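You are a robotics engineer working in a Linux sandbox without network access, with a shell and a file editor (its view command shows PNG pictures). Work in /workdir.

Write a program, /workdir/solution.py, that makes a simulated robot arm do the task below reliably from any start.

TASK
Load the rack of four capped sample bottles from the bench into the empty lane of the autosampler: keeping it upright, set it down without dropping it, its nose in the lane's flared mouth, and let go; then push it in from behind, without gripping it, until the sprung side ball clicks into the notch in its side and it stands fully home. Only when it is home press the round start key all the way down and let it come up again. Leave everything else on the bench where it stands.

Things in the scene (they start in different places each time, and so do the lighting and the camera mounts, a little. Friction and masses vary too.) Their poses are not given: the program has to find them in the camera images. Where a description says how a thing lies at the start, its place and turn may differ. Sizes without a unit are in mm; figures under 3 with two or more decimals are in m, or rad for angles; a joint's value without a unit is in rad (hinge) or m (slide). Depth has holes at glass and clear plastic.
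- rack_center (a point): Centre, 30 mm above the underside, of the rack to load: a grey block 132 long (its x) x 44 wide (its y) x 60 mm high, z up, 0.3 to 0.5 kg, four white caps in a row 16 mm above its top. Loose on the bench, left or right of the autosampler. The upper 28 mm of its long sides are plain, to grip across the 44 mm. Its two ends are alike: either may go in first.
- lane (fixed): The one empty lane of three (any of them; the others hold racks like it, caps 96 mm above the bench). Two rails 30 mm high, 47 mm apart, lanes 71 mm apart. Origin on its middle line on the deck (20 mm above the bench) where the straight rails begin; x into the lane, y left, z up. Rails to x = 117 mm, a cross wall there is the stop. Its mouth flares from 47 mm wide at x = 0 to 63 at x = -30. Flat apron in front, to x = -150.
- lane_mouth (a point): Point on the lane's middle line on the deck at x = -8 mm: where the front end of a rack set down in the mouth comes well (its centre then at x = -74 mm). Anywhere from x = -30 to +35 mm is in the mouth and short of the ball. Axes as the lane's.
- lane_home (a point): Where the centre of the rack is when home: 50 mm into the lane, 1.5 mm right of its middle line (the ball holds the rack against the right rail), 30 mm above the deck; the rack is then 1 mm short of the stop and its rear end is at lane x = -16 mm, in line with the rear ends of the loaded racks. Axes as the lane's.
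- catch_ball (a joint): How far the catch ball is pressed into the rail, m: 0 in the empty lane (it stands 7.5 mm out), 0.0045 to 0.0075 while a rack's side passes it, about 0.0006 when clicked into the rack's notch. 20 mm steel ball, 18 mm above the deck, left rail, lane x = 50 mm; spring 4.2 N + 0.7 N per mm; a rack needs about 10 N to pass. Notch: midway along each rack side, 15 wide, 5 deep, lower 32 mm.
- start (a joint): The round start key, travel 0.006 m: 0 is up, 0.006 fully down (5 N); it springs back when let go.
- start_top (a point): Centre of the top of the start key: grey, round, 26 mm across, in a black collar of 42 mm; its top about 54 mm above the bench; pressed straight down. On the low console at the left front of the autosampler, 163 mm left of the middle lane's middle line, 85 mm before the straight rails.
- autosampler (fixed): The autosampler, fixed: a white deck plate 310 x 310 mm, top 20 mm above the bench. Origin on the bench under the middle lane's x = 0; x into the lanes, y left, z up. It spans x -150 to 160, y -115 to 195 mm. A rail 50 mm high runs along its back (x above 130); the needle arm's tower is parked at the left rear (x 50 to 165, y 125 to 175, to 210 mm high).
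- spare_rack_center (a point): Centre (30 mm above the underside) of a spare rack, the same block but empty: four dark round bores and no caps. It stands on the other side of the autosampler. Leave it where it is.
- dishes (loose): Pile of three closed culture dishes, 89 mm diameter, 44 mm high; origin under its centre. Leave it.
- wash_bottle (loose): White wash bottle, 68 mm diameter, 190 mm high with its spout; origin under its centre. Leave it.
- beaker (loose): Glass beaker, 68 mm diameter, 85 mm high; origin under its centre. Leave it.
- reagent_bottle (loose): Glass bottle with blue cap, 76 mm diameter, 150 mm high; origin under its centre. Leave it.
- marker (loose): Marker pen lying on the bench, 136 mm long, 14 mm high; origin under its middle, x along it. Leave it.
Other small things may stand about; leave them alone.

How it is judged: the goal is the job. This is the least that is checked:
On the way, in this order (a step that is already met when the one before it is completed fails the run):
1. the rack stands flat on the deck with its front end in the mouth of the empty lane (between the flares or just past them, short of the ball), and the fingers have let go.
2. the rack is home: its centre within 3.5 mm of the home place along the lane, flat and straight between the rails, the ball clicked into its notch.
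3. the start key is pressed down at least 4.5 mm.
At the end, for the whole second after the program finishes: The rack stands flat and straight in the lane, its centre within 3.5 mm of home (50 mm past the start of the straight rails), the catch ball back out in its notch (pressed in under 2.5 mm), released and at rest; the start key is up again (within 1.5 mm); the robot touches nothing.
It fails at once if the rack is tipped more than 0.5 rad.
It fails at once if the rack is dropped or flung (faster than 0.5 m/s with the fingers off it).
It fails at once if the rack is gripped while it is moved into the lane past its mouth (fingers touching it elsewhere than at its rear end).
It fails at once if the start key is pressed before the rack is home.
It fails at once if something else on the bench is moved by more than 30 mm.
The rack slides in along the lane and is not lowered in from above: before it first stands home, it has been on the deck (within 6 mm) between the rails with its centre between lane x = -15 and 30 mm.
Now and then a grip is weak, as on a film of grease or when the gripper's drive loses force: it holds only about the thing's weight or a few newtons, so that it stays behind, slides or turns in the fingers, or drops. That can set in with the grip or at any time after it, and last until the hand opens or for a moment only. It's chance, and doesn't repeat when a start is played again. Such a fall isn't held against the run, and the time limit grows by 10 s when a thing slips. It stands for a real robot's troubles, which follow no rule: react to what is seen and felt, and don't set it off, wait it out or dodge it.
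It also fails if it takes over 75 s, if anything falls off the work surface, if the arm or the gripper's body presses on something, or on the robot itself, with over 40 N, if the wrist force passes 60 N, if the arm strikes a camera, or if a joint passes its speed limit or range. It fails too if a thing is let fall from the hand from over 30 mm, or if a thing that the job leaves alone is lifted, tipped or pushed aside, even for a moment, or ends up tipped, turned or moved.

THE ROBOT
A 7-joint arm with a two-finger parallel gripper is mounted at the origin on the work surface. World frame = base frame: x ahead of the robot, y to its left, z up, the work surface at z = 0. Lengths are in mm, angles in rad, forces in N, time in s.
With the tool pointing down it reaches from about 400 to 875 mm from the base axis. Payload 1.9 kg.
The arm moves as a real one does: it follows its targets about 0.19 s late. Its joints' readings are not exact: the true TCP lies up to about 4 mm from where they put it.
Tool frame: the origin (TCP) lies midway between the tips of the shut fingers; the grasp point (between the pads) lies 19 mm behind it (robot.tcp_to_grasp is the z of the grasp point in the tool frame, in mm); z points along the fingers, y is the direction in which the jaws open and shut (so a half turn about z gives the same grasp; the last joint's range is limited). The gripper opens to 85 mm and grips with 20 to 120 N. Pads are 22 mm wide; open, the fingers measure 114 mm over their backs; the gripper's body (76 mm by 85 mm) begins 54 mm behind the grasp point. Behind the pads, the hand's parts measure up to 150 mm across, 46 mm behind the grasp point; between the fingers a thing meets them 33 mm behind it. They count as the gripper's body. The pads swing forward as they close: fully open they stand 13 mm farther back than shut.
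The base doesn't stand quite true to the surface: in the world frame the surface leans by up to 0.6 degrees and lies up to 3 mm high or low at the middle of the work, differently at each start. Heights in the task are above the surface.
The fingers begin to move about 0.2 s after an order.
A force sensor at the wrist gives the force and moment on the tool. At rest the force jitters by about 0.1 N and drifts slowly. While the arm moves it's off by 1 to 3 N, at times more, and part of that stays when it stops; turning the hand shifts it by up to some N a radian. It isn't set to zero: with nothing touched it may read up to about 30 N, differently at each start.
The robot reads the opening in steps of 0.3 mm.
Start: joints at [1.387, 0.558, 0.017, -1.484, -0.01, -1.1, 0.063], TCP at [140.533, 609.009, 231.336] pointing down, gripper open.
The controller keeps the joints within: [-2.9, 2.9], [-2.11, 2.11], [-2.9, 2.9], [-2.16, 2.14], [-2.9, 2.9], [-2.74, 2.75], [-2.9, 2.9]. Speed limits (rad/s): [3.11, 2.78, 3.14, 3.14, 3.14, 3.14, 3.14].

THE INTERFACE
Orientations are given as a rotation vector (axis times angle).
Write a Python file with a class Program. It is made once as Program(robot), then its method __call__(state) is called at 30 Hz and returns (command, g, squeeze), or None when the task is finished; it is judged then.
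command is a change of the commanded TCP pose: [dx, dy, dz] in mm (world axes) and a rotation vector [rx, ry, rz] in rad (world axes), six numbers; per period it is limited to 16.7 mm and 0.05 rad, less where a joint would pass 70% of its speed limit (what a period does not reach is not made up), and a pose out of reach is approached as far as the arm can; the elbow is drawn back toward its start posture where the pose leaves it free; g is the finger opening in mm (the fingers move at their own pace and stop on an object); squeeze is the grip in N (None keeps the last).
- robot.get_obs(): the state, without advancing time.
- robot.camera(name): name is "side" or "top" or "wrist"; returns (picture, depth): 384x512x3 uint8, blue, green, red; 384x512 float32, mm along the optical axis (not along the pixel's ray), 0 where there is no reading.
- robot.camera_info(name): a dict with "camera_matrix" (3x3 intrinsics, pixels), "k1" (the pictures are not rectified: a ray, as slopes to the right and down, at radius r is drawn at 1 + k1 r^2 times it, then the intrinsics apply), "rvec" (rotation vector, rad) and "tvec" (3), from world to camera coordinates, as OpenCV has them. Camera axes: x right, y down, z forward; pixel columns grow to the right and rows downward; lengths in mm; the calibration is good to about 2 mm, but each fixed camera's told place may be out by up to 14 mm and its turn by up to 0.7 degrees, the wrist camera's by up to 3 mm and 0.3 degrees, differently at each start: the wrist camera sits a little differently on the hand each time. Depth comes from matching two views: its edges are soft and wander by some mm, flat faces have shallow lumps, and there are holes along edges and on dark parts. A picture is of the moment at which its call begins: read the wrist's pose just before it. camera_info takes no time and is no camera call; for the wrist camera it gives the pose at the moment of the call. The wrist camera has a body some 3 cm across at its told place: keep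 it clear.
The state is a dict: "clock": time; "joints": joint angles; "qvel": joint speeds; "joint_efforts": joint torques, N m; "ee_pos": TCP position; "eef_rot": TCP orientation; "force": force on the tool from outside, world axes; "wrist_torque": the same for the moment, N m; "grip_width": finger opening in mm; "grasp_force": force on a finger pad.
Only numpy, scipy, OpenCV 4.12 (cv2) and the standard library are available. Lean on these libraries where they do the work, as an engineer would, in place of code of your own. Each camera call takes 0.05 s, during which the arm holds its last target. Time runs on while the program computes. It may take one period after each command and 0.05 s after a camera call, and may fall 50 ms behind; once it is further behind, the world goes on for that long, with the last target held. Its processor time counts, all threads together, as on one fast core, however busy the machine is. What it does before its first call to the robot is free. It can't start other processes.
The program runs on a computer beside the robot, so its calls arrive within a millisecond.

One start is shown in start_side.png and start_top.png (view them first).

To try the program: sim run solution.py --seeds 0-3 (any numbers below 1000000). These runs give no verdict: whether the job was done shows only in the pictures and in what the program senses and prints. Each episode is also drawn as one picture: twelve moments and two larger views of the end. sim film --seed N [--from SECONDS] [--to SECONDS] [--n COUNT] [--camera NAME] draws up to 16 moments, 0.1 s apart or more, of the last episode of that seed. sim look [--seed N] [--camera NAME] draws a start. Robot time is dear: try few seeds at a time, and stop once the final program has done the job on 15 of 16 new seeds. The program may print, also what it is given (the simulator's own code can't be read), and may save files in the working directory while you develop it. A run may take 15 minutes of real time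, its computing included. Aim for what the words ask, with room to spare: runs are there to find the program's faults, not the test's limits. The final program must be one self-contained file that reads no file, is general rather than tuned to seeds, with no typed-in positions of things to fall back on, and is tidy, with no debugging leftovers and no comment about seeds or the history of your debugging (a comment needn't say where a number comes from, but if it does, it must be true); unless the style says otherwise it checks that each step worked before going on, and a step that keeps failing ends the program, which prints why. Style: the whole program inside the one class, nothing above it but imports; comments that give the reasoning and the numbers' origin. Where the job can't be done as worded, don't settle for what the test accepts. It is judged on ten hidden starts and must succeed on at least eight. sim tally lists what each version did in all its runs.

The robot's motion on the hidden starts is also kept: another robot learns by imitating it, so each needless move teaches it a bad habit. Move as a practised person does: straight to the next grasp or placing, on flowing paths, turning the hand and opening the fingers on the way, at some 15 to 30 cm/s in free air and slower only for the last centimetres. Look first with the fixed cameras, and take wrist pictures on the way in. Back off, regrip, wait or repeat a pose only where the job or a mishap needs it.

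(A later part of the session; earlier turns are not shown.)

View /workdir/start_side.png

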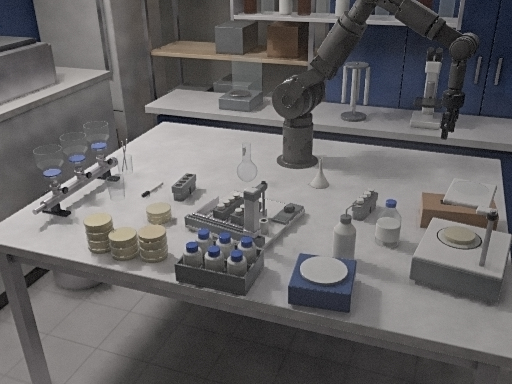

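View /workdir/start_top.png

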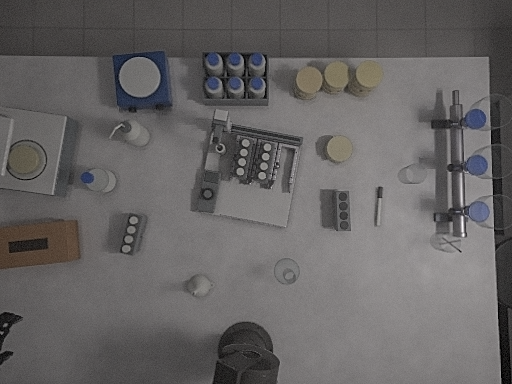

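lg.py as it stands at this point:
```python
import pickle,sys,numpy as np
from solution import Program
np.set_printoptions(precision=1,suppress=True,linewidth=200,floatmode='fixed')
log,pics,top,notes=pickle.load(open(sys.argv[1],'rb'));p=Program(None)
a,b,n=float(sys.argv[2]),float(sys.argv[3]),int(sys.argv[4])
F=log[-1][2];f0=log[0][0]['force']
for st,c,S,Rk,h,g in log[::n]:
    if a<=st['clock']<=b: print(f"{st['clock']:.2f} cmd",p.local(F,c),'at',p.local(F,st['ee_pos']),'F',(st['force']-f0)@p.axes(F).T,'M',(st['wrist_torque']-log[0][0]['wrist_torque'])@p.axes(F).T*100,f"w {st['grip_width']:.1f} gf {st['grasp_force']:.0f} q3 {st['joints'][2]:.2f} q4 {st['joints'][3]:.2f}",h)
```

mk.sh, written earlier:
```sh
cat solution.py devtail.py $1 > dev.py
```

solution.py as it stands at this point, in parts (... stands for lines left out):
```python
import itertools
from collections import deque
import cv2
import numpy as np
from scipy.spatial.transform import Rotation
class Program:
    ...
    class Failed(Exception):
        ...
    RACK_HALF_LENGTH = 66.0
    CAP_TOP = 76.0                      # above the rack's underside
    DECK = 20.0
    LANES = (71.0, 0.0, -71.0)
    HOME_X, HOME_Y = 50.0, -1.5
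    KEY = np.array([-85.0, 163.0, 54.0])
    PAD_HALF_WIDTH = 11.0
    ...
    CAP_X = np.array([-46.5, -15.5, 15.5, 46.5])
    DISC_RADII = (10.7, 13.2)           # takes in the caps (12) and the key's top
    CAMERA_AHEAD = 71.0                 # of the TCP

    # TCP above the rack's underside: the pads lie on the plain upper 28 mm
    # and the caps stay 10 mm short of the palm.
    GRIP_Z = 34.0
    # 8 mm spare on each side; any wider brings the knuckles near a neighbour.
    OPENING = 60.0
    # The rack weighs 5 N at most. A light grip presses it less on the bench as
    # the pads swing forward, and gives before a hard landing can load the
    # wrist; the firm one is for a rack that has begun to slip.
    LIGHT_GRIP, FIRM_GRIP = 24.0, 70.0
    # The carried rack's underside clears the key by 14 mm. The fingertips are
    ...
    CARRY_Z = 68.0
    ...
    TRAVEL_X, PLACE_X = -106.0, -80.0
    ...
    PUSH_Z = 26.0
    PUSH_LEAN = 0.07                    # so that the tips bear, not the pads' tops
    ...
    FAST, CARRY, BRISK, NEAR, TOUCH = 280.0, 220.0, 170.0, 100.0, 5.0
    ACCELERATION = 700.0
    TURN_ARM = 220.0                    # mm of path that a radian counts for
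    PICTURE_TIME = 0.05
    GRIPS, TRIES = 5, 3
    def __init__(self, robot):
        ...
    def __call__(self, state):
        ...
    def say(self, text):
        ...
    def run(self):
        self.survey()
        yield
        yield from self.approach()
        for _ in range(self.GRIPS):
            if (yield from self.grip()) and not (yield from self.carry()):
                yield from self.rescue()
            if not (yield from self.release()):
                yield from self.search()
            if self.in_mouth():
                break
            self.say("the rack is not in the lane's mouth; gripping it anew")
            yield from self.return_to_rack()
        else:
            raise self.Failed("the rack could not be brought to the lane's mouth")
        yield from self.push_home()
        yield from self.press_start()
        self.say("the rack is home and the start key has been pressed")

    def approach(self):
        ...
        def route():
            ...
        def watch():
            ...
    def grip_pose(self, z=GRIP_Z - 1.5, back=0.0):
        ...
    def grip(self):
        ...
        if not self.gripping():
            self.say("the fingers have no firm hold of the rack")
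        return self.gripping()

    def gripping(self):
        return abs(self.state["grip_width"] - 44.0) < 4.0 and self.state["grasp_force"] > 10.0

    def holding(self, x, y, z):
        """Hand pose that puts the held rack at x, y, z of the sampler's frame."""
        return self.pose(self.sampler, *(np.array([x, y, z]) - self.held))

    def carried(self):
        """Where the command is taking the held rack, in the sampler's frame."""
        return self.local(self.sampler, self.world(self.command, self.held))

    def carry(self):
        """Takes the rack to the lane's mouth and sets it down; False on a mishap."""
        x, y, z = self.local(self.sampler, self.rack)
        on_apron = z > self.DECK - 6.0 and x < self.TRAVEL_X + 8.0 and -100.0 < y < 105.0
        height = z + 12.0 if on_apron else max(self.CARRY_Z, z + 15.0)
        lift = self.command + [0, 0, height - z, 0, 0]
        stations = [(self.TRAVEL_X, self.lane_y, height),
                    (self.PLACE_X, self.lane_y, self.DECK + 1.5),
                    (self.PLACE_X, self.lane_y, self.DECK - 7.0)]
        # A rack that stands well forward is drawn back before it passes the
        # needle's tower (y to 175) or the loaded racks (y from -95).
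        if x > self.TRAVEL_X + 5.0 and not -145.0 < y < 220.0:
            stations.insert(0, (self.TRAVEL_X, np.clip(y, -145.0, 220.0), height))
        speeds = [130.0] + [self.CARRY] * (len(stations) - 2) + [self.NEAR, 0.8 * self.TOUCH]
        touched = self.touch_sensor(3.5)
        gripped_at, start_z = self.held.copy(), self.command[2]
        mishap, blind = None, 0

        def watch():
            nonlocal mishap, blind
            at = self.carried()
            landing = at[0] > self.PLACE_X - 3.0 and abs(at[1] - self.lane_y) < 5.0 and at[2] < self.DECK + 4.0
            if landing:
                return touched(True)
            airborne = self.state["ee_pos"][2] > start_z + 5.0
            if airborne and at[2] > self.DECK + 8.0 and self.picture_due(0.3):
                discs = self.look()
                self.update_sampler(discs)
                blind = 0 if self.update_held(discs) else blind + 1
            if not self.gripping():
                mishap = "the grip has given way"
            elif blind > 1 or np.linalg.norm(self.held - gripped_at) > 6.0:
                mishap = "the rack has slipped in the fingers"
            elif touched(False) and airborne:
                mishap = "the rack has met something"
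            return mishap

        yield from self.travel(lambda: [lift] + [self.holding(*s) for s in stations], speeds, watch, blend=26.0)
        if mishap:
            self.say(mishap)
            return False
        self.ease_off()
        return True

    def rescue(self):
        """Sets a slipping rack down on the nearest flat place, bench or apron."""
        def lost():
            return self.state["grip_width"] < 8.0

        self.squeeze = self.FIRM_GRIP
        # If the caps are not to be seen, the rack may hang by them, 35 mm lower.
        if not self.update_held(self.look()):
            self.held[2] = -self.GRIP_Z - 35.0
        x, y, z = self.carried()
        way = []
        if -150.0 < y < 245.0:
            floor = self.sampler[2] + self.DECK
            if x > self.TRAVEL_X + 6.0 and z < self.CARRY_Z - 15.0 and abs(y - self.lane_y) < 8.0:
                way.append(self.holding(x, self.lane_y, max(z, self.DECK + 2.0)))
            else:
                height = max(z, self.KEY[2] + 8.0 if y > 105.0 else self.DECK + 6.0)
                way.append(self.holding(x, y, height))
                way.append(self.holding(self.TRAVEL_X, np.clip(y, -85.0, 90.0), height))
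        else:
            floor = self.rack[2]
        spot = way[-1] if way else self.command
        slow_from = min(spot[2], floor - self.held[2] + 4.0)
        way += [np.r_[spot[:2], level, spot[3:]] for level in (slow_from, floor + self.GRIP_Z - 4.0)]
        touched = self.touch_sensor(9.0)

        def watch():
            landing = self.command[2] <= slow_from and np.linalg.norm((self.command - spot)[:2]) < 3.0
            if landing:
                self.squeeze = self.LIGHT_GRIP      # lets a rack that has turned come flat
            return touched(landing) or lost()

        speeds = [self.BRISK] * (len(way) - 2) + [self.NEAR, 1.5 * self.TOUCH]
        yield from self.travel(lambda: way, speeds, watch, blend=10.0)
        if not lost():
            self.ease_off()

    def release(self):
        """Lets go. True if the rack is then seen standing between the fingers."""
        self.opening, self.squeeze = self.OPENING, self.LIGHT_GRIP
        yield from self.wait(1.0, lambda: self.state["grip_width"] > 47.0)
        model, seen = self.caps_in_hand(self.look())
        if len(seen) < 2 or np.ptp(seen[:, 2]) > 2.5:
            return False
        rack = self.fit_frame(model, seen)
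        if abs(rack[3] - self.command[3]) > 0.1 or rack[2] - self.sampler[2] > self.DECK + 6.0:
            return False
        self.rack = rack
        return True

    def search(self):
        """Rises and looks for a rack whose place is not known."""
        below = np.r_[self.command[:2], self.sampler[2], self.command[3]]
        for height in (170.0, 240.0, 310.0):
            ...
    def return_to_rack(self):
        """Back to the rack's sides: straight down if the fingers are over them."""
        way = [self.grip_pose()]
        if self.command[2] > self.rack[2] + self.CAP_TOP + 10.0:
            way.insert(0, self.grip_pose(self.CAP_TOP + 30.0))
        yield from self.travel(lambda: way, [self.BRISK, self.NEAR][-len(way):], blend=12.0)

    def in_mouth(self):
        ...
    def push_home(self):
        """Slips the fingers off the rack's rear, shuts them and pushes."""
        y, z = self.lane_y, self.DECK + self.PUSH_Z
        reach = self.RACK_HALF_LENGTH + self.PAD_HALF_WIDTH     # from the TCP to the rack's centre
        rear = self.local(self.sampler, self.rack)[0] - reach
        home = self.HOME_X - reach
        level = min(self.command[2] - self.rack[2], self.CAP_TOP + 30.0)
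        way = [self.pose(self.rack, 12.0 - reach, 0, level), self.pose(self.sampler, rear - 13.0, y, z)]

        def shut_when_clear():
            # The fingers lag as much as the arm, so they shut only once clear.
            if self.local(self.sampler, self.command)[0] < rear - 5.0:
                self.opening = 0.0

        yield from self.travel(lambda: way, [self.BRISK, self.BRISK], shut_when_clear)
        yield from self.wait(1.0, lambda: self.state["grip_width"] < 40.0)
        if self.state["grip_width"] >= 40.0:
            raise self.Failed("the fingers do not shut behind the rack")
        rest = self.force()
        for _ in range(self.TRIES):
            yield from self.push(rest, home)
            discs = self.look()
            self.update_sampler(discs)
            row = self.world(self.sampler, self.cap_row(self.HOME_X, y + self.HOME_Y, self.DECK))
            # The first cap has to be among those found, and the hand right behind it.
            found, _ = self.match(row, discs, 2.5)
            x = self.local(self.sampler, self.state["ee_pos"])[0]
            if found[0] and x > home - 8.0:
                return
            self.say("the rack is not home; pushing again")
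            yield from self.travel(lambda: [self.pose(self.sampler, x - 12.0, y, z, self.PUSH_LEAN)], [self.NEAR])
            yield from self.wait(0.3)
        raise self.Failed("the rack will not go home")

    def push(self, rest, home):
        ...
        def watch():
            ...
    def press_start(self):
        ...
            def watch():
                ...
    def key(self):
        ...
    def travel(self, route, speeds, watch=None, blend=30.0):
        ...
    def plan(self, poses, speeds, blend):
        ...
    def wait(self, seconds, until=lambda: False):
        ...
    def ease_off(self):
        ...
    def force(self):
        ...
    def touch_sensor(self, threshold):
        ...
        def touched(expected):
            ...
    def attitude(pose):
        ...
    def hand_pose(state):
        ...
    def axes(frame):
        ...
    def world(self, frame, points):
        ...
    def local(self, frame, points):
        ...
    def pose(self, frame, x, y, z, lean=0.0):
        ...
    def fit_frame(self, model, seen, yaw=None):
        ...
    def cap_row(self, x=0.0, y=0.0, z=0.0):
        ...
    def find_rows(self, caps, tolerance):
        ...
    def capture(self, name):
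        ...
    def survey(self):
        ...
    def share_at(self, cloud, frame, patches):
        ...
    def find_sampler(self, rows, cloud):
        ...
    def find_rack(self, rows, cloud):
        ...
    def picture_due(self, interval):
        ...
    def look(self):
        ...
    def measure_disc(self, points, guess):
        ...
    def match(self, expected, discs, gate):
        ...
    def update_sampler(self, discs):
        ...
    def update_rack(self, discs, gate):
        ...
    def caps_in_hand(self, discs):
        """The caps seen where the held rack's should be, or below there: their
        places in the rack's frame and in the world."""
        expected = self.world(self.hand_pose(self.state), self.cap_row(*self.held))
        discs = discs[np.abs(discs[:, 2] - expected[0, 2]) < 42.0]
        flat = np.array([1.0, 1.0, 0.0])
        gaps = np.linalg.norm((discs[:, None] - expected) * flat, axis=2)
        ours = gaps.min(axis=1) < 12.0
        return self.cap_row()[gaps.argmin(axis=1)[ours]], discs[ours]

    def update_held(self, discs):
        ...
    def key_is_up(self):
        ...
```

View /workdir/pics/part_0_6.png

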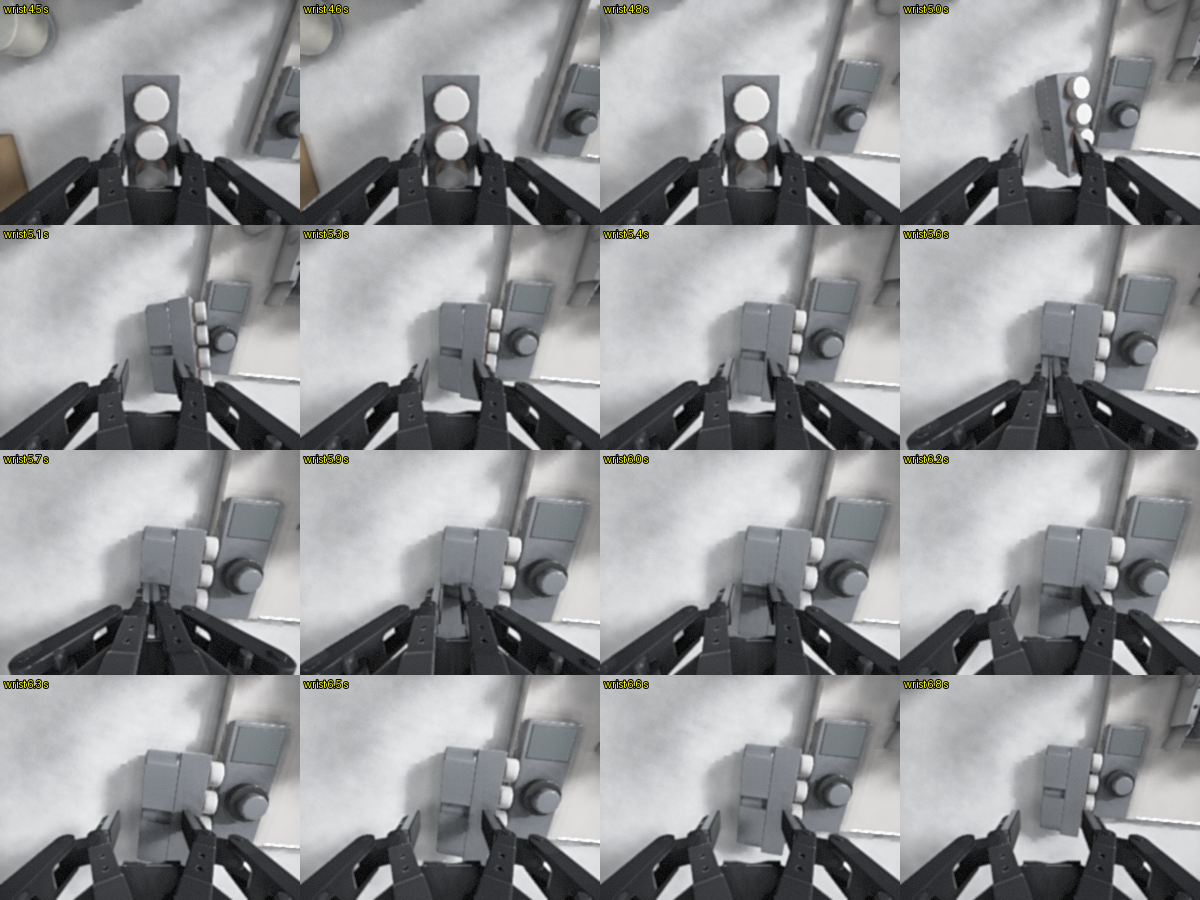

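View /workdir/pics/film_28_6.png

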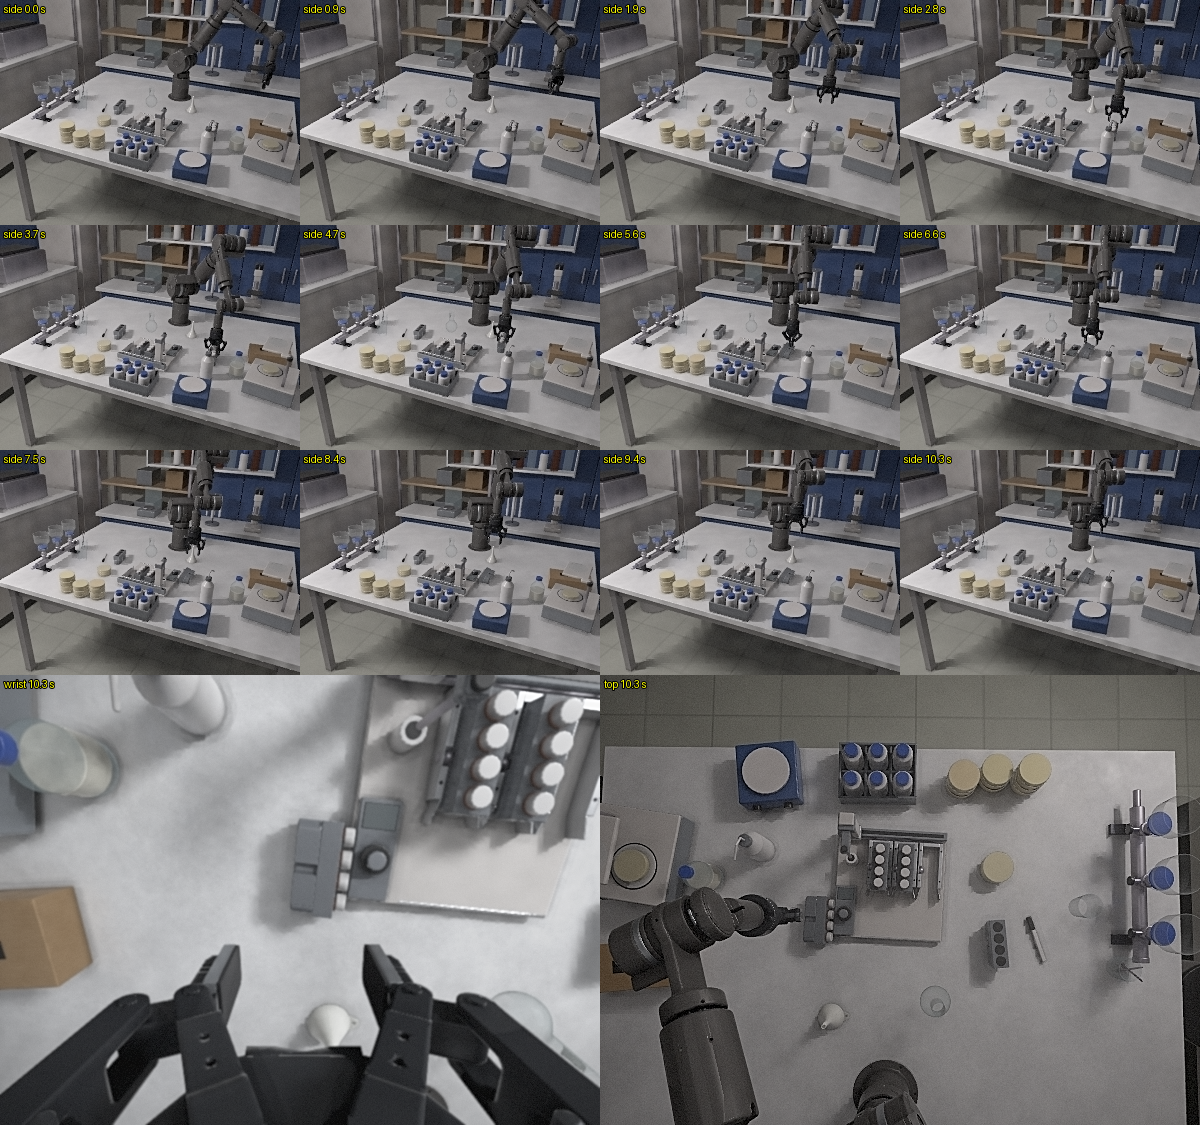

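```bash
cd /workdir; python3 - <<'E'
s=open('solution.py').read()
def rep(a,b):
    global s
    assert s.count(a)==1,(a,s.count(a)); s=s.replace(a,b)
rep("""            if (yield from self.grip()) and not (yield from self.carry()):
                yield from self.rescue()
""","""            if (yield from self.grip()):
                yield from self.carry()
""")
a=s.index("    def holding(");b=s.index("    def release(")
s=s[:a]+'''    def holding(self, x, y, z):
        """Hand pose that puts the held rack at x, y, z of the sampler's frame."""
        return self.pose(self.sampler, *(np.array([x, y, z]) - self.held))

    def carried(self):
        """Where the command is taking the held rack, in the sampler's frame."""
        return self.local(self.sampler, self.world(self.command, self.held))

    def carry(self):
        """Takes the rack to the lane's mouth and sets it down. After a mishap
        it ends with the rack standing elsewhere, or out of the hand."""
        mishap = yield from self.convey(*self.way_to_mouth())
        for _ in range(self.GRIPS):
            if not mishap:
                return
            # A slipping rack either catches or is gone at once: see which,
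            # rather than come down on one that has fallen.
            self.say(mishap)
            self.target[2] = max(self.target[2], self.state["ee_pos"][2])
            yield from self.wait(0.4)
            if self.state["grip_width"] < 15.0:
                return
            if not self.update_held(self.look()):
                self.held[2] = -self.GRIP_Z - self.DEEPEST_HANG     # turned too far to be measured
            x, y, z = self.carried()
            # Clear of the deck (y -115 to 195) and of the console, with room for the fingers?
            over_bench = not -150.0 < y < 245.0
            floor = self.rack[2] - self.sampler[2] if over_bench else self.DECK
            if z < floor + 4.0 and self.held[2] > -self.GRIP_Z - self.DEEPEST_HANG:
                return
            if over_bench:
                here = self.command.copy()
                bench = self.sampler[2] + floor + 2.0       # it may lean by that much
                plan = (lambda: [np.r_[here[:2], bench - self.held[2], here[3:]]]), [60.0]
            else:
                self.squeeze = self.FIRM_GRIP
                plan = self.way_to_mouth(under_way=True)
            mishap = yield from self.convey(*plan)
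        raise self.Failed("the rack keeps slipping or meeting things")

    def way_to_mouth(self, under_way=False):
        """Route and speeds: up, across in front of the lanes, forward and down."""
        x, y, z = self.carried()
        mouth = (self.PLACE_X, self.lane_y, self.DECK)
        if under_way and abs(y - self.lane_y) < 3.0 and x > self.TRAVEL_X:
            return (lambda: [self.holding(*mouth)]), [60.0]
        # On the open apron there is nothing to clear.
        on_apron = z > self.DECK - 6.0 and x < self.TRAVEL_X + 8.0 and -100.0 < y < 105.0
        height = self.DECK + 12.0 if on_apron else max(self.CARRY_Z, z)
        lift = self.command + [0, 0, max(height - z, 1.0), 0, 0]
        stations = [(self.TRAVEL_X, self.lane_y, height), mouth]
        # A rack that stands well forward is drawn back before it passes the
        # needle's tower (y to 175) or the loaded racks (y from -95).
        if x > self.TRAVEL_X + 5.0 and not -145.0 < y < 220.0:
            stations.insert(0, (self.TRAVEL_X, np.clip(y, -145.0, 220.0), height))
        elif x > self.TRAVEL_X + 20.0:
            stations.insert(0, (self.TRAVEL_X, y, height))
        speeds = [130.0] + [self.CARRY] * (len(stations) - 1) + [self.NEAR]
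        return (lambda: [lift] + [self.holding(*s) for s in stations]), speeds

    def convey(self, route, speeds):
        """Takes the held rack along route, at whose last pose it should touch
        down, and feels for the landing. Returns the mishap that stopped it, if any."""
        def landing_route():
            *way, down = route()
            # However the rack hangs, it is flat on the floor at the gripping height.
            lowest = min(0.0, self.held[2] + self.GRIP_Z) - 7.0
            return way + [down + [0, 0, 1.5, 0, 0], down + [0, 0, lowest, 0, 0]]

        touched = self.touch_sensor(3.5)
        held, width, start_z = self.held.copy(), self.state["grip_width"], self.state["ee_pos"][2]
        measurable = held[2] > -self.GRIP_Z - self.DEEPEST_HANG
        resting = self.command[2] + held[2] < self.rack[2] + 2.0
        mishap, unseen = None, 0

        def watch():
            nonlocal mishap, unseen, resting
            resting = resting and self.state["ee_pos"][2] < start_z + 5.0
            to_go = (self.command - route()[-1])[:3]
            if not resting and np.hypot(to_go[0], to_go[1]) < 30.0:
                self.squeeze = self.LIGHT_GRIP
                if np.hypot(to_go[0], to_go[1]) < 4.0 and to_go[2] < 4.0:
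                    return touched(True)
            if not resting and np.linalg.norm(to_go) > 9.0 and self.picture_due(0.3):
                discs = self.look()
                self.update_sampler(discs)
                unseen = 0 if self.update_held(discs) or not measurable else unseen + 1
            if self.state["grip_width"] < width - 3.0:
                mishap = "the rack has slid out of the pads"
            elif unseen > 1 or np.linalg.norm(self.held - held) > 6.0:
                mishap = "the rack has slipped in the fingers"
            elif touched(False) and not resting:
                mishap = "the rack has met something"
            return mishap

        yield from self.travel(landing_route, speeds + [0.8 * self.TOUCH], watch, blend=26.0)
        if not mishap:
            self.ease_off()
        return mishap

'''+s[b:]
rep("    # 8 mm spare on each side","    DEEPEST_HANG = 35.0                 # further down than that, even the caps have left the pads\n    # 8 mm spare on each side")
rep("""        way = [self.grip_pose()]
        if self.command[2] > self.rack[2] + self.CAP_TOP + 10.0:
            way.insert(0, self.grip_pose(self.CAP_TOP + 30.0))
        yield from self.travel(lambda: way, [self.BRISK, self.NEAR][-len(way):], blend=12.0)
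""","""        way = [self.grip_pose(self.level()), self.grip_pose()]
        yield from self.travel(lambda: way, [self.BRISK, self.NEAR], blend=12.0)

    def level(self):
        \"\"\"Height above the rack's underside at which to line the open fingers up
        with it: where they are, or just over the caps if they come from higher.\"\"\"
        return min(self.command[2] - self.rack[2], self.CAP_TOP + 30.0)
""")
rep('"""Back to the rack\'s sides: straight down if the fingers are over them."""','"""Lines the fingers up with the rack, then goes down along its sides."""')
rep("""        level = min(self.command[2] - self.rack[2], self.CAP_TOP + 30.0)
""","")
rep("12.0 - reach, 0, level)","12.0 - reach, 0, self.level())")
rep("        discs = discs[np.abs(discs[:, 2] - expected[0, 2]) < 42.0]\n","        below = self.state[\"ee_pos\"][2] + self.CAP_TOP - self.GRIP_Z - discs[:, 2]\n        discs = discs[(below > -15.0) & (below < 60.0)]\n")
open('solution.py','w').write(s)
E
cat > fault.py <<'E'

VERB=1
_B2=Program
class Program(_B2):
    # seed 5: stays behind; 6: partial slip over the bench; 8: drop over the apron; 9: drop over the bench; 10: partial slip near console
    weak=0
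    def fault(s,st,out):
        if out is None: return out
        key=round(s.log[0][3][0]/10); left=s.log[0][3][1]>0; x,y,z=s.local(s.sampler,st['ee_pos'])
        if s.weak==0 and s.opening==0 and st['grasp_force']>20:
            go,s.n,s.G={(44,True):(True,24,44.5),(49,True):(y<400 and z>90,1,44.6),(47,True):(y<90,6,50),(44,False):(z>75,6,50),(36,True):(y<225,1,44.6)}[key,left]
            if go: s.weak=1; print('fault at',st['clock'],x,y,z)
        if s.weak==1 and s.n>0 and s.opening==0:
            s.n-=1; return out[0],s.G,out[2]
        return out
E
sh mk.sh fault.py; sim run dev.py --seeds 5,6,8,9,10
```

```text
seed 5: ran (17.4 s)
  peaks (forces smoothed over 0.04 s; joint_speed as a share of its limit): {'wrist_N': 21.94, 'joint_speed': 0.16}
  printed:
    travel 0.08-2.98 broke=False at [-196.6  432.5   43.8] cmd [-197.1  430.7   31.8] held None w 60.0
    travel 2.98-3.22 broke=False at [-197.2  431.    33.5] cmd [-197.1  430.7   33.8] held [  0.   -0.  -34.5] w 56.6
    fault at 3.3167 -197.0595971018005 430.9135472485235 33.01607757389267
    travel 3.32-3.65 broke=True at [-197.7  430.    41.1] cmd [-197.1  430.7   65.1] held [  0.5  -0.7 -41.8] w 44.7
    3.7 s: the rack has slipped in the fingers
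    4.4 s: the rack is not in the lane's mouth; gripping it anew
    travel 4.38-5.00 broke=False at [-195.8  430.4   44.1] cmd [-197.   428.4   31.7] held [  1.3  -1.  -65.4] w 60.0
    travel 5.00-5.23 broke=False at [-196.9  428.6   33.2] cmd [-197.   428.4   33.7] held [  0.    0.  -34.5] w 56.6
    travel 5.33-9.23 broke=True at [-79.7 -70.   58.8] cmd [-79.7 -70.3  56. ] held [ -0.3  -0.7 -38.9] w 43.3
    travel 9.50-10.35 broke=False at [-154.   -69.8   52.5] cmd [-169.8  -71.    46. ] held [ -0.3  -0.7 -38.9] w 60.0
    travel 10.55-12.65 broke=True at [-26.7 -71.9  48.4] cmd [-23.  -72.5  47.5] held [ -0.3  -0.7 -38.9] w -0.0
    travel 12.65-15.42 broke=True at [-84.2 164.1  49.8] cmd [-85.  163.   47.5] held [ -0.3  -0.7 -38.9] w 0.0
    travel 15.42-15.95 broke=False at [-87.4 163.2  82.5] cmd [-84.2 164.1  94.8] held [ -0.3  -0.7 -38.9] w 0.0
    16.1 s: the rack is home and the start key has been pressed
    /workdir/data/run_441_433.pkl lane -71.0
    peaks [(3.4, 17), (5.4, 23), (9.4, 15), (11.7, 14), (12.8, 16), (15.6, 19)] flare clearance 5.6 q3max 0.25 late 0
seed 6: ran (15.93 s)
  peaks (forces smoothed over 0.04 s; joint_speed as a share of its limit): {'wrist_N': 24.61, 'joint_speed': 0.16}
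  printed:
    travel 0.08-3.20 broke=False at [-104.1  407.6   44.8] cmd [-105.2  405.8   32.4] held None w 60.0
    travel 3.20-3.43 broke=False at [-105.1  406.2   34.2] cmd [-105.2  405.8   34.4] held [ -0.   -0.  -34.5] w 56.6
    fault at 4.3 -104.37644447507246 398.99343314444303 96.67621797537882
    travel 3.53-7.13 broke=True at [-81.3 -69.7  60.6] cmd [-80.1 -70.2  57.8] held [  0.1  -0.8 -40.1] w 43.3
    travel 7.37-8.22 broke=False at [-155.8  -69.6   53.3] cmd [-170.3  -71.    46. ] held [  0.1  -0.8 -40.1] w 60.0
    travel 8.42-10.55 broke=True at [-26.4 -72.   48.4] cmd [-22.7 -72.5  47.5] held [  0.1  -0.8 -40.1] w 0.0
    travel 10.55-13.95 broke=True at [-84.8 163.9  46.4] cmd [-85.  163.   44.4] held [  0.1  -0.8 -40.1] w -0.0
    travel 13.95-14.48 broke=False at [-88.5 163.1  78.8] cmd [-84.8 163.9  91.4] held [  0.1  -0.8 -40.1] w 0.0
    14.6 s: the rack is home and the start key has been pressed
    /workdir/data/run_494_361.pkl lane -71.0
    peaks [(3.6, 21), (7.1, 33), (9.6, 12), (10.6, 14), (14.1, 18)] flare clearance 5.4 q3max 0.25 late 0
seed 8: ran (11.0 s)
  peaks (forces smoothed over 0.04 s; joint_speed as a share of its limit): {'wrist_N': 20.32, 'joint_speed': 0.18}
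  printed:
    travel 0.08-3.13 broke=False at [-58.1 364.7  42.9] cmd [-59.6 362.8  31.5] held None w 60.0
    travel 3.13-3.37 broke=False at [-59.3 363.3  33.3] cmd [-59.6 362.8  33.5] held [  0.    0.  -34.5] w 56.6
    fault at 5.6 -104.01000845185648 83.33117169448349 104.98952407517656
    travel 3.47-6.13 broke=True at [-108.1  -35.6  106. ] cmd [-102.9  -63.9   98.1] held [  0.2   1.2 -33.9] w 39.2
    6.1 s: the rack has slid out of the pads
    travel 7.10-7.78 broke=False at [-101.7  -63.6  159.7] cmd [-102.9  -63.9  170. ] held [  0.2   1.2 -33.9] w 60.0
    travel 7.95-8.63 broke=False at [-102.2  -63.7  228.2] cmd [-102.9  -63.9  240. ] held [  0.2   1.2 -33.9] w 60.0
    travel 8.80-9.48 broke=False at [-102.3  -63.3  298.1] cmd [-102.9  -63.9  310. ] held [  0.2   1.2 -33.9] w 60.0
    9.7 s: giving up, the rack is not to be seen standing upright
    /workdir/data/run_471_341.pkl lane -71.0
    peaks [(3.5, 20)] flare clearance 99.0 q3max 0.24 late 0
seed 9: ran (11.52 s)
  peaks (forces smoothed over 0.04 s; joint_speed as a share of its limit): {'wrist_N': 19.63, 'joint_speed': 0.21}
  printed:
    travel 0.08-5.23 broke=False at [-201.2 -199.9   45.1] cmd [-202.7 -199.3   35. ] held None w 60.0
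    travel 5.23-5.47 broke=False at [-202.1 -198.5   36.5] cmd [-202.7 -199.3   37. ] held [ -0.   -0.  -34.5] w 56.6
    fault at 6.15 -205.67398125946806 -196.22679989182555 75.85255218835648
    travel 5.57-6.68 broke=True at [-170.  -141.8  106.8] cmd [-154.5  -99.6  102.3] held [ -0.  -1. -34.] w 39.2
    6.7 s: the rack has slid out of the pads
    travel 7.62-8.30 broke=False at [-157.1  -97.9  159.2] cmd [-154.5  -99.6  170. ] held [ -0.  -1. -34.] w 60.0
    travel 8.47-9.15 broke=False at [-155.4 -101.5  228.5] cmd [-154.5  -99.6  240. ] held [ -0.  -1. -34.] w 60.0
    travel 9.32-10.00 broke=False at [-153.7  -99.1  298.1] cmd [-154.5  -99.6  310. ] held [ -0.  -1. -34.] w 60.0
    10.2 s: giving up, the rack is not to be seen standing upright
    /workdir/data/run_437_-264.pkl lane 0.0
    peaks [(5.6, 20)] flare clearance 99.0 q3max 0.37 late 0
seed 10: ran (16.08 s)
  peaks (forces smoothed over 0.04 s; joint_speed as a share of its limit): {'wrist_N': 29.96, 'joint_speed': 0.17}
  printed:
    travel 0.08-3.05 broke=False at [-296.4  310.    42.7] cmd [-296.6  309.8   32.2] held None w 60.0
    travel 3.05-3.28 broke=False at [-296.6  309.7   34.1] cmd [-296.6  309.8   34.2] held [  0.   -0.  -34.5] w 56.6
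    fault at 4.6667 -247.04390445103127 220.9479999493013 105.67004529644446
    travel 3.38-4.98 broke=True at [-216.2  159.2  105.8] cmd [-201.9  119.9  102.6] held [  0.1   1.9 -41. ] w 43.3
    5.0 s: the rack has slipped in the fingers
    travel 5.43-7.72 broke=True at [-78.7 -72.4  61.4] cmd [-80.2 -72.8  59.6] held [  0.2   1.8 -41.3] w 42.3
    travel 7.98-8.83 broke=False at [-155.2  -75.6   54.1] cmd [-167.7  -71.    46. ] held [  0.2   1.8 -41.3] w 60.0
    travel 9.03-11.30 broke=True at [-24.2 -72.3  48.5] cmd [-20.6 -72.5  47.5] held [  0.2   1.8 -41.3] w -0.0
    travel 11.30-14.10 broke=True at [-84.1 163.7  49.7] cmd [-85.  163.   47.5] held [  0.2   1.8 -41.3] w -0.0
    travel 14.10-14.63 broke=False at [-87.7 162.4  82.3] cmd [-84.1 163.7  94.7] held [  0.2   1.8 -41.3] w 0.0
    14.8 s: the rack is home and the start key has been pressed
    /workdir/data/run_357_295.pkl lane -71.0
    peaks [(3.5, 18), (7.8, 35), (10.2, 17), (11.5, 17), (14.3, 20)] flare clearance 5.0 q3max 0.33 late 1
seed 5 drawn, picture: /workdir/pics/film_33_5.png
seed 6 drawn, picture: /workdir/pics/film_33_6.png
seed 8 drawn, picture: /workdir/pics/film_33_8.png
seed 9 drawn, picture: /workdir/pics/film_33_9.png
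seed 10 drawn, picture: /workdir/pics/film_33_10.png
5 run
```

```bash
cd /workdir; sim film --seed 8 --from 5.8 --to 7.3 --n 16 --camera wrist; sim film --seed 9 --from 6.3 --to 7.8 --n 16 --camera wrist; ls -t pics | head -2;  python3 lg.py data/run_441_433.pkl 4.9 6.2 2| cut -c1-150
```

```text
picture: /workdir/pics/part_1_8.png
picture: /workdir/pics/part_2_9.png
part_2_9.png
part_1_8.png
4.93 cmd [-197.8  433.4   36.4] at [-195.7  436.5   56.6] F [-0.4  0.5  0.0] M [ -5.0  -1.1 -12.2] w 60.0 gf 0 q3 -0.09 q4 -1.62 [  1.3  -1.0 -65.4]
5.00 cmd [-197.8  433.4   36.5] at [-196.6  435.3   48.6] F [-0.6  0.3 -1.0] M [ -6.5   0.4 -12.9] w 60.0 gf 0 q3 -0.09 q4 -1.62 [  0.0   0.0 -34.5]
5.07 cmd [-197.8  433.4   37.1] at [-197.4  434.2   42.3] F [ 0.2  0.7 -0.4] M [ -6.8  -0.5 -13.3] w 60.0 gf 0 q3 -0.08 q4 -1.62 [  0.0   0.0 -34.5]
5.13 cmd [-197.8  433.4   37.8] at [-197.8  433.6   38.8] F [ 0.7 -0.2 -0.1] M [ -5.3  -0.4 -13.0] w 60.0 gf 0 q3 -0.08 q4 -1.62 [  0.0   0.0 -34.5]
5.20 cmd [-197.8  433.4   38.2] at [-197.8  433.5   37.8] F [ 0.3 -0.2  0.3] M [ -4.3  -0.8 -12.2] w 60.0 gf 0 q3 -0.08 q4 -1.62 [  0.0   0.0 -34.5]
5.27 cmd [-197.8  433.4   38.2] at [-197.7  433.5   37.6] F [ 0.4 -0.1  0.3] M [ -5.6  -1.8 -12.8] w 51.8 gf 0 q3 -0.08 q4 -1.63 [  0.0   0.0 -34.5]
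5.33 cmd [-197.8  433.4   38.9] at [-197.7  433.6   37.6] F [ 0.6 -1.1  2.2] M [-21.4   0.2 -12.2] w 43.6 gf 25 q3 -0.08 q4 -1.63 [  0.0   0.0 -34.5]
5.40 cmd [-197.8  433.4   41.7] at [-197.6  433.7   37.5] F [-4.6 -3.6 20.7] M [-40.9  90.0 -11.7] w 43.6 gf 28 q3 -0.07 q4 -1.63 [  0.0   0.0 -34.5]
5.47 cmd [-197.8  433.4   47.9] at [-197.4  433.8   37.6] F [-2.2 -2.1 11.8] M [-21.2  52.5 -10.0] w 43.6 gf 27 q3 -0.07 q4 -1.63 [  0.0   0.0 -34.5]
5.53 cmd [-197.8  433.4   56.5] at [-197.4  433.9   37.8] F [ 0.8 -0.1 -4.5] M [ -6.6  -5.9 -13.4] w 43.6 gf 25 q3 -0.07 q4 -1.63 [  0.0   0.0 -34.5]
5.60 cmd [-197.8  433.4   65.1] at [-197.9  433.5   39.7] F [ 1.3  0.2 -5.5] M [ -4.2  -5.1 -12.2] w 43.6 gf 25 q3 -0.07 q4 -1.63 [  0.0   0.0 -34.5]
5.67 cmd [-197.8  433.4   80.3] at [-198.9  432.3   44.9] F [ 0.2 -0.7 -5.2] M [ -7.1   0.2 -12.0] w 43.6 gf 25 q3 -0.07 q4 -1.63 [ -0.1  -0.9 -34.0]
5.78 cmd [-197.6  432.6   89.4] at [-199.7  430.9   59.0] F [ 0.9  0.3 -2.7] M [ -4.1  -5.2 -13.1] w 43.6 gf 25 q3 -0.07 q4 -1.63 [ -0.1  -0.9 -34.0]
5.85 cmd [-197.1  429.5   97.3] at [-200.6  429.7   66.9] F [ 0.7 -1.2 -3.0] M [-12.4   1.9 -12.9] w 43.6 gf 25 q3 -0.07 q4 -1.63 [ -0.1  -0.9 -34.0]
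5.92 cmd [-196.2  424.3  102.8] at [-200.5  429.7   76.5] F [-0.7 -0.3 -3.3] M [ -5.1  -0.5 -13.7] w 43.6 gf 25 q3 -0.07 q4 -1.62 [ -0.1  -0.9 -34.0]
5.98 cmd [-193.5  408.5  107.0] at [-199.1  430.1   86.4] F [ 0.1 -0.0 -2.6] M [  2.1  -3.4 -13.8] w 43.6 gf 25 q3 -0.07 q4 -1.62 [ -0.1  -0.9 -33.9]
6.10 cmd [-191.2  395.4  107.0] at [-196.2  427.4  100.6] F [-0.3 -0.1 -3.5] M [-10.6   3.2 -13.0] w 43.6 gf 25 q3 -0.07 q4 -1.62 [ -0.1  -0.9 -33.9]
6.17 cmd [-188.7  381.2  106.9] at [-193.2  424.9  106.2] F [ 1.5  2.6 -2.3] M [ 21.7  -9.7 -11.8] w 43.6 gf 25 q3 -0.07 q4 -1.62 [ -0.1  -0.9 -33.9]
```

View /workdir/pics/part_1_8.png

View /workdir/pics/part_2_9.png

```bash
cd /workdir; python3 -c "
import pickle,numpy as np
from solution import Program
np.set_printoptions(precision=1,suppress=True,linewidth=200)
log,pics,top,notes=pickle.load(open('data/run_441_433.pkl','rb'));p=Program(None)
for l in log[160:290:6]: print(round(l[0]['clock'],2),l[4],l[0]['grip_width'],l[0]['grasp_force'],(l[0]['force']-log[0][0]['force']))
"
```

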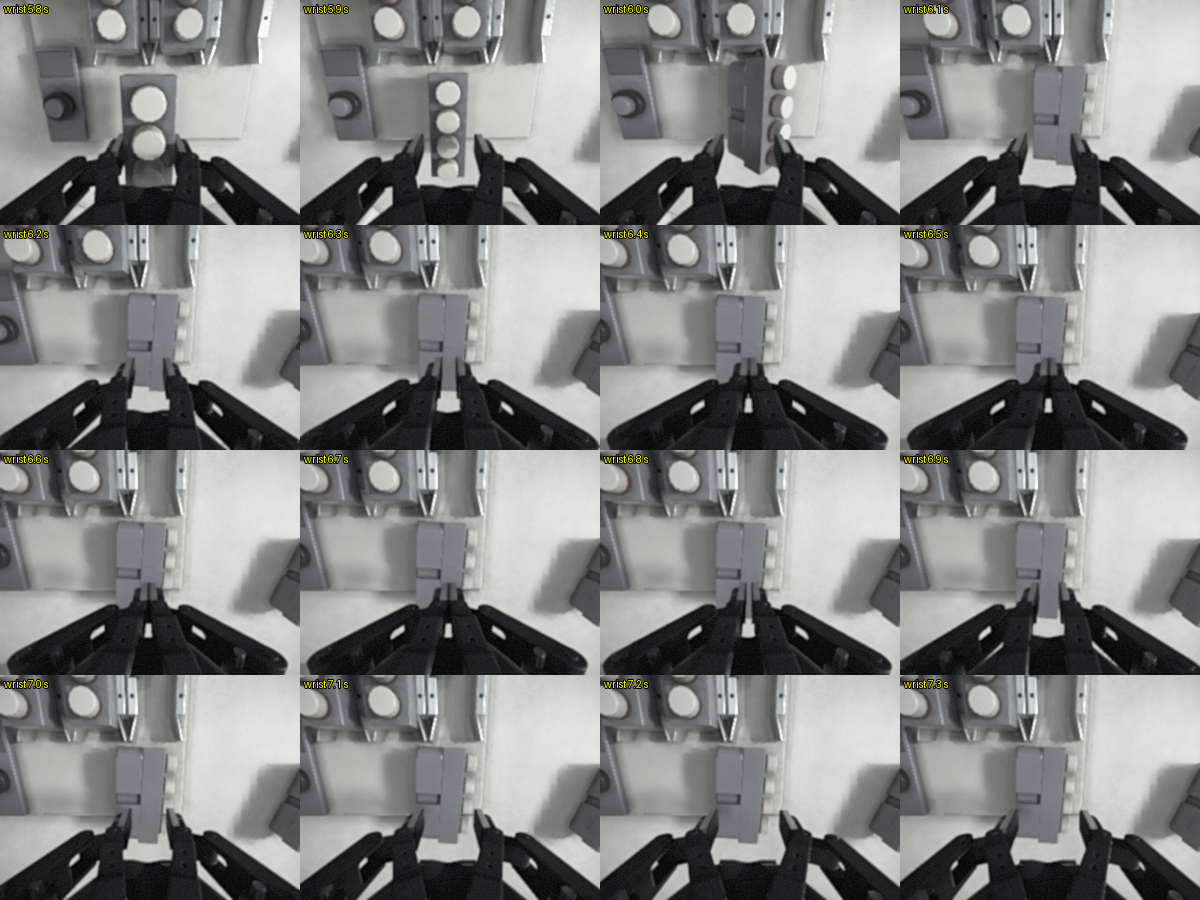

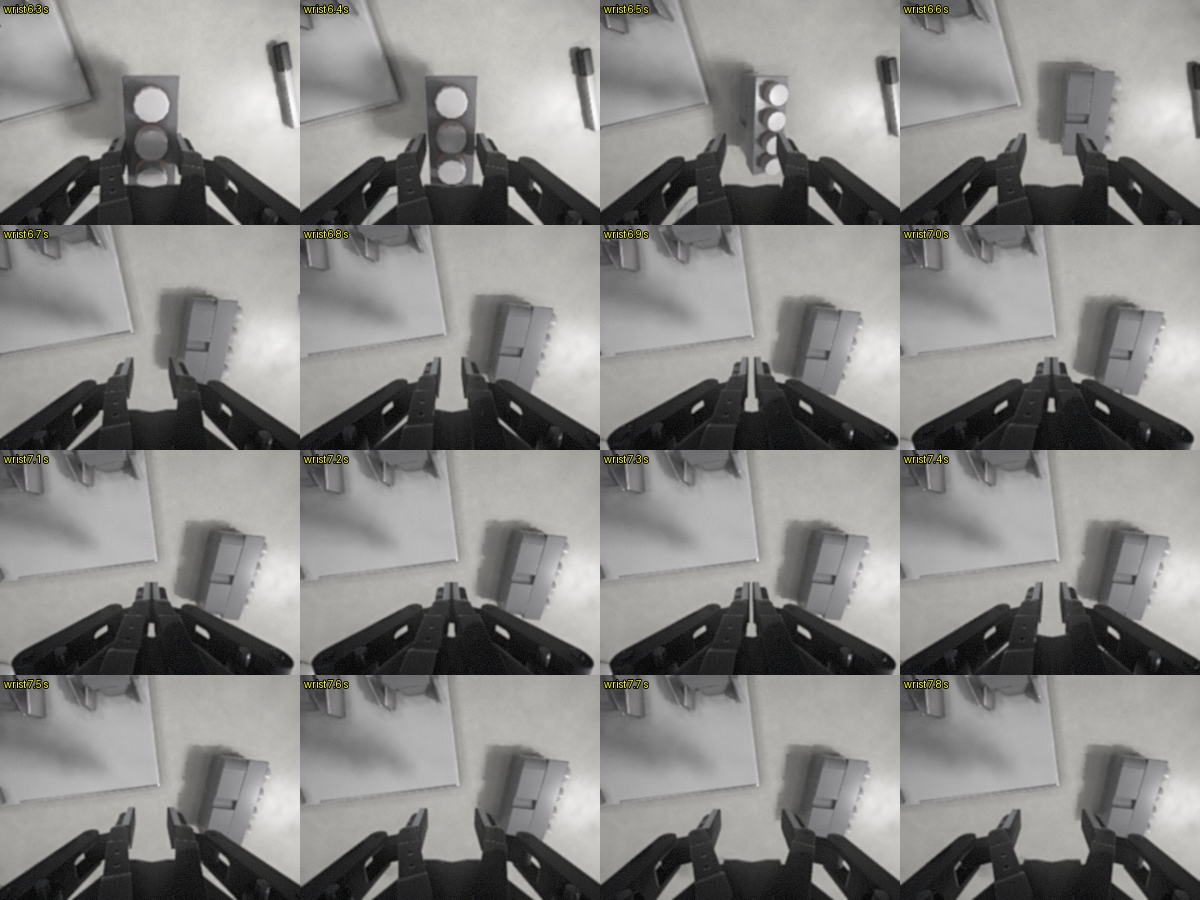

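```text
5.78 [ -0.1  -0.9 -34. ] 43.647999999999996 25.059248507022858 [ 0.9  0.2 -2.7]
5.98 [ -0.1  -0.9 -33.9] 43.647999999999996 25.06835639476776 [ 0.1 -0.  -2.6]
6.23 [ -0.1  -0.9 -33.9] 43.647999999999996 24.959058165550232 [-1.   1.8 -1.8]
6.48 [ -0.4  -0.9 -38.9] 43.306999999999995 36.044527888298035 [ 1.2 -0.2 -4.4]
6.73 [ -0.4  -0.7 -38.8] 43.306999999999995 36.04407548904419 [-0.3 -1.4 -2.5]
6.93 [ -0.4  -0.8 -38.8] 43.306999999999995 36.045125126838684 [ 0.3  0.1 -5.2]
7.18 [ -0.4  -0.8 -38.8] 43.306999999999995 36.04529857635498 [-1.4  0.9 -3.4]
7.43 [ -0.5  -0.8 -38.8] 43.306999999999995 36.04505896568298 [ 0.4  0.4 -3.1]
7.68 [ -0.4  -0.8 -38.8] 43.306999999999995 36.04478716850281 [-0.7 -0.7 -4.3]
7.88 [ -0.4  -0.8 -38.8] 43.306999999999995 36.04481220245361 [ 1.8 -1.  -3.6]
8.13 [ -0.4  -0.8 -38.8] 43.306999999999995 36.04478716850281 [ 1.4  0.  -3.7]
8.38 [ -0.4  -0.7 -38.8] 43.306999999999995 36.05416774749756 [ 0.2 -0.2 -4.9]
8.63 [ -0.3  -0.7 -38.9] 43.306999999999995 36.06023132801056 [ 0.6  0.6 -4.1]
8.83 [ -0.3  -0.7 -38.9] 43.306999999999995 36.05969488620758 [ 1.2  0.3 -3.5]
9.03 [ -0.3  -0.7 -38.9] 43.306999999999995 36.06126666069031 [ 0.2 -0.2 -4.4]
9.23 [ -0.3  -0.7 -38.9] 43.306999999999995 36.548611521720886 [-0.5 -0.1  0.1]
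9.43 [ -0.3  -0.7 -38.9] 43.306999999999995 38.30875039100647 [-1.8  0.3 13.8]
9.68 [ -0.3  -0.7 -38.9] 60.016 0.0 [ 0.4 -0.3  0.6]
9.88 [ -0.3  -0.7 -38.9] 60.016 0.0 [0.6 0.  0.5]
10.08 [ -0.3  -0.7 -38.9] 60.016 0.0 [ 0.2 -0.9  1. ]
10.28 [ -0.3  -0.7 -38.9] 60.016 0.0 [-0.6 -1.3 -0.8]
10.48 [ -0.3  -0.7 -38.9] 46.717 0.0 [ 0.1 -0.1 -0. ]
```

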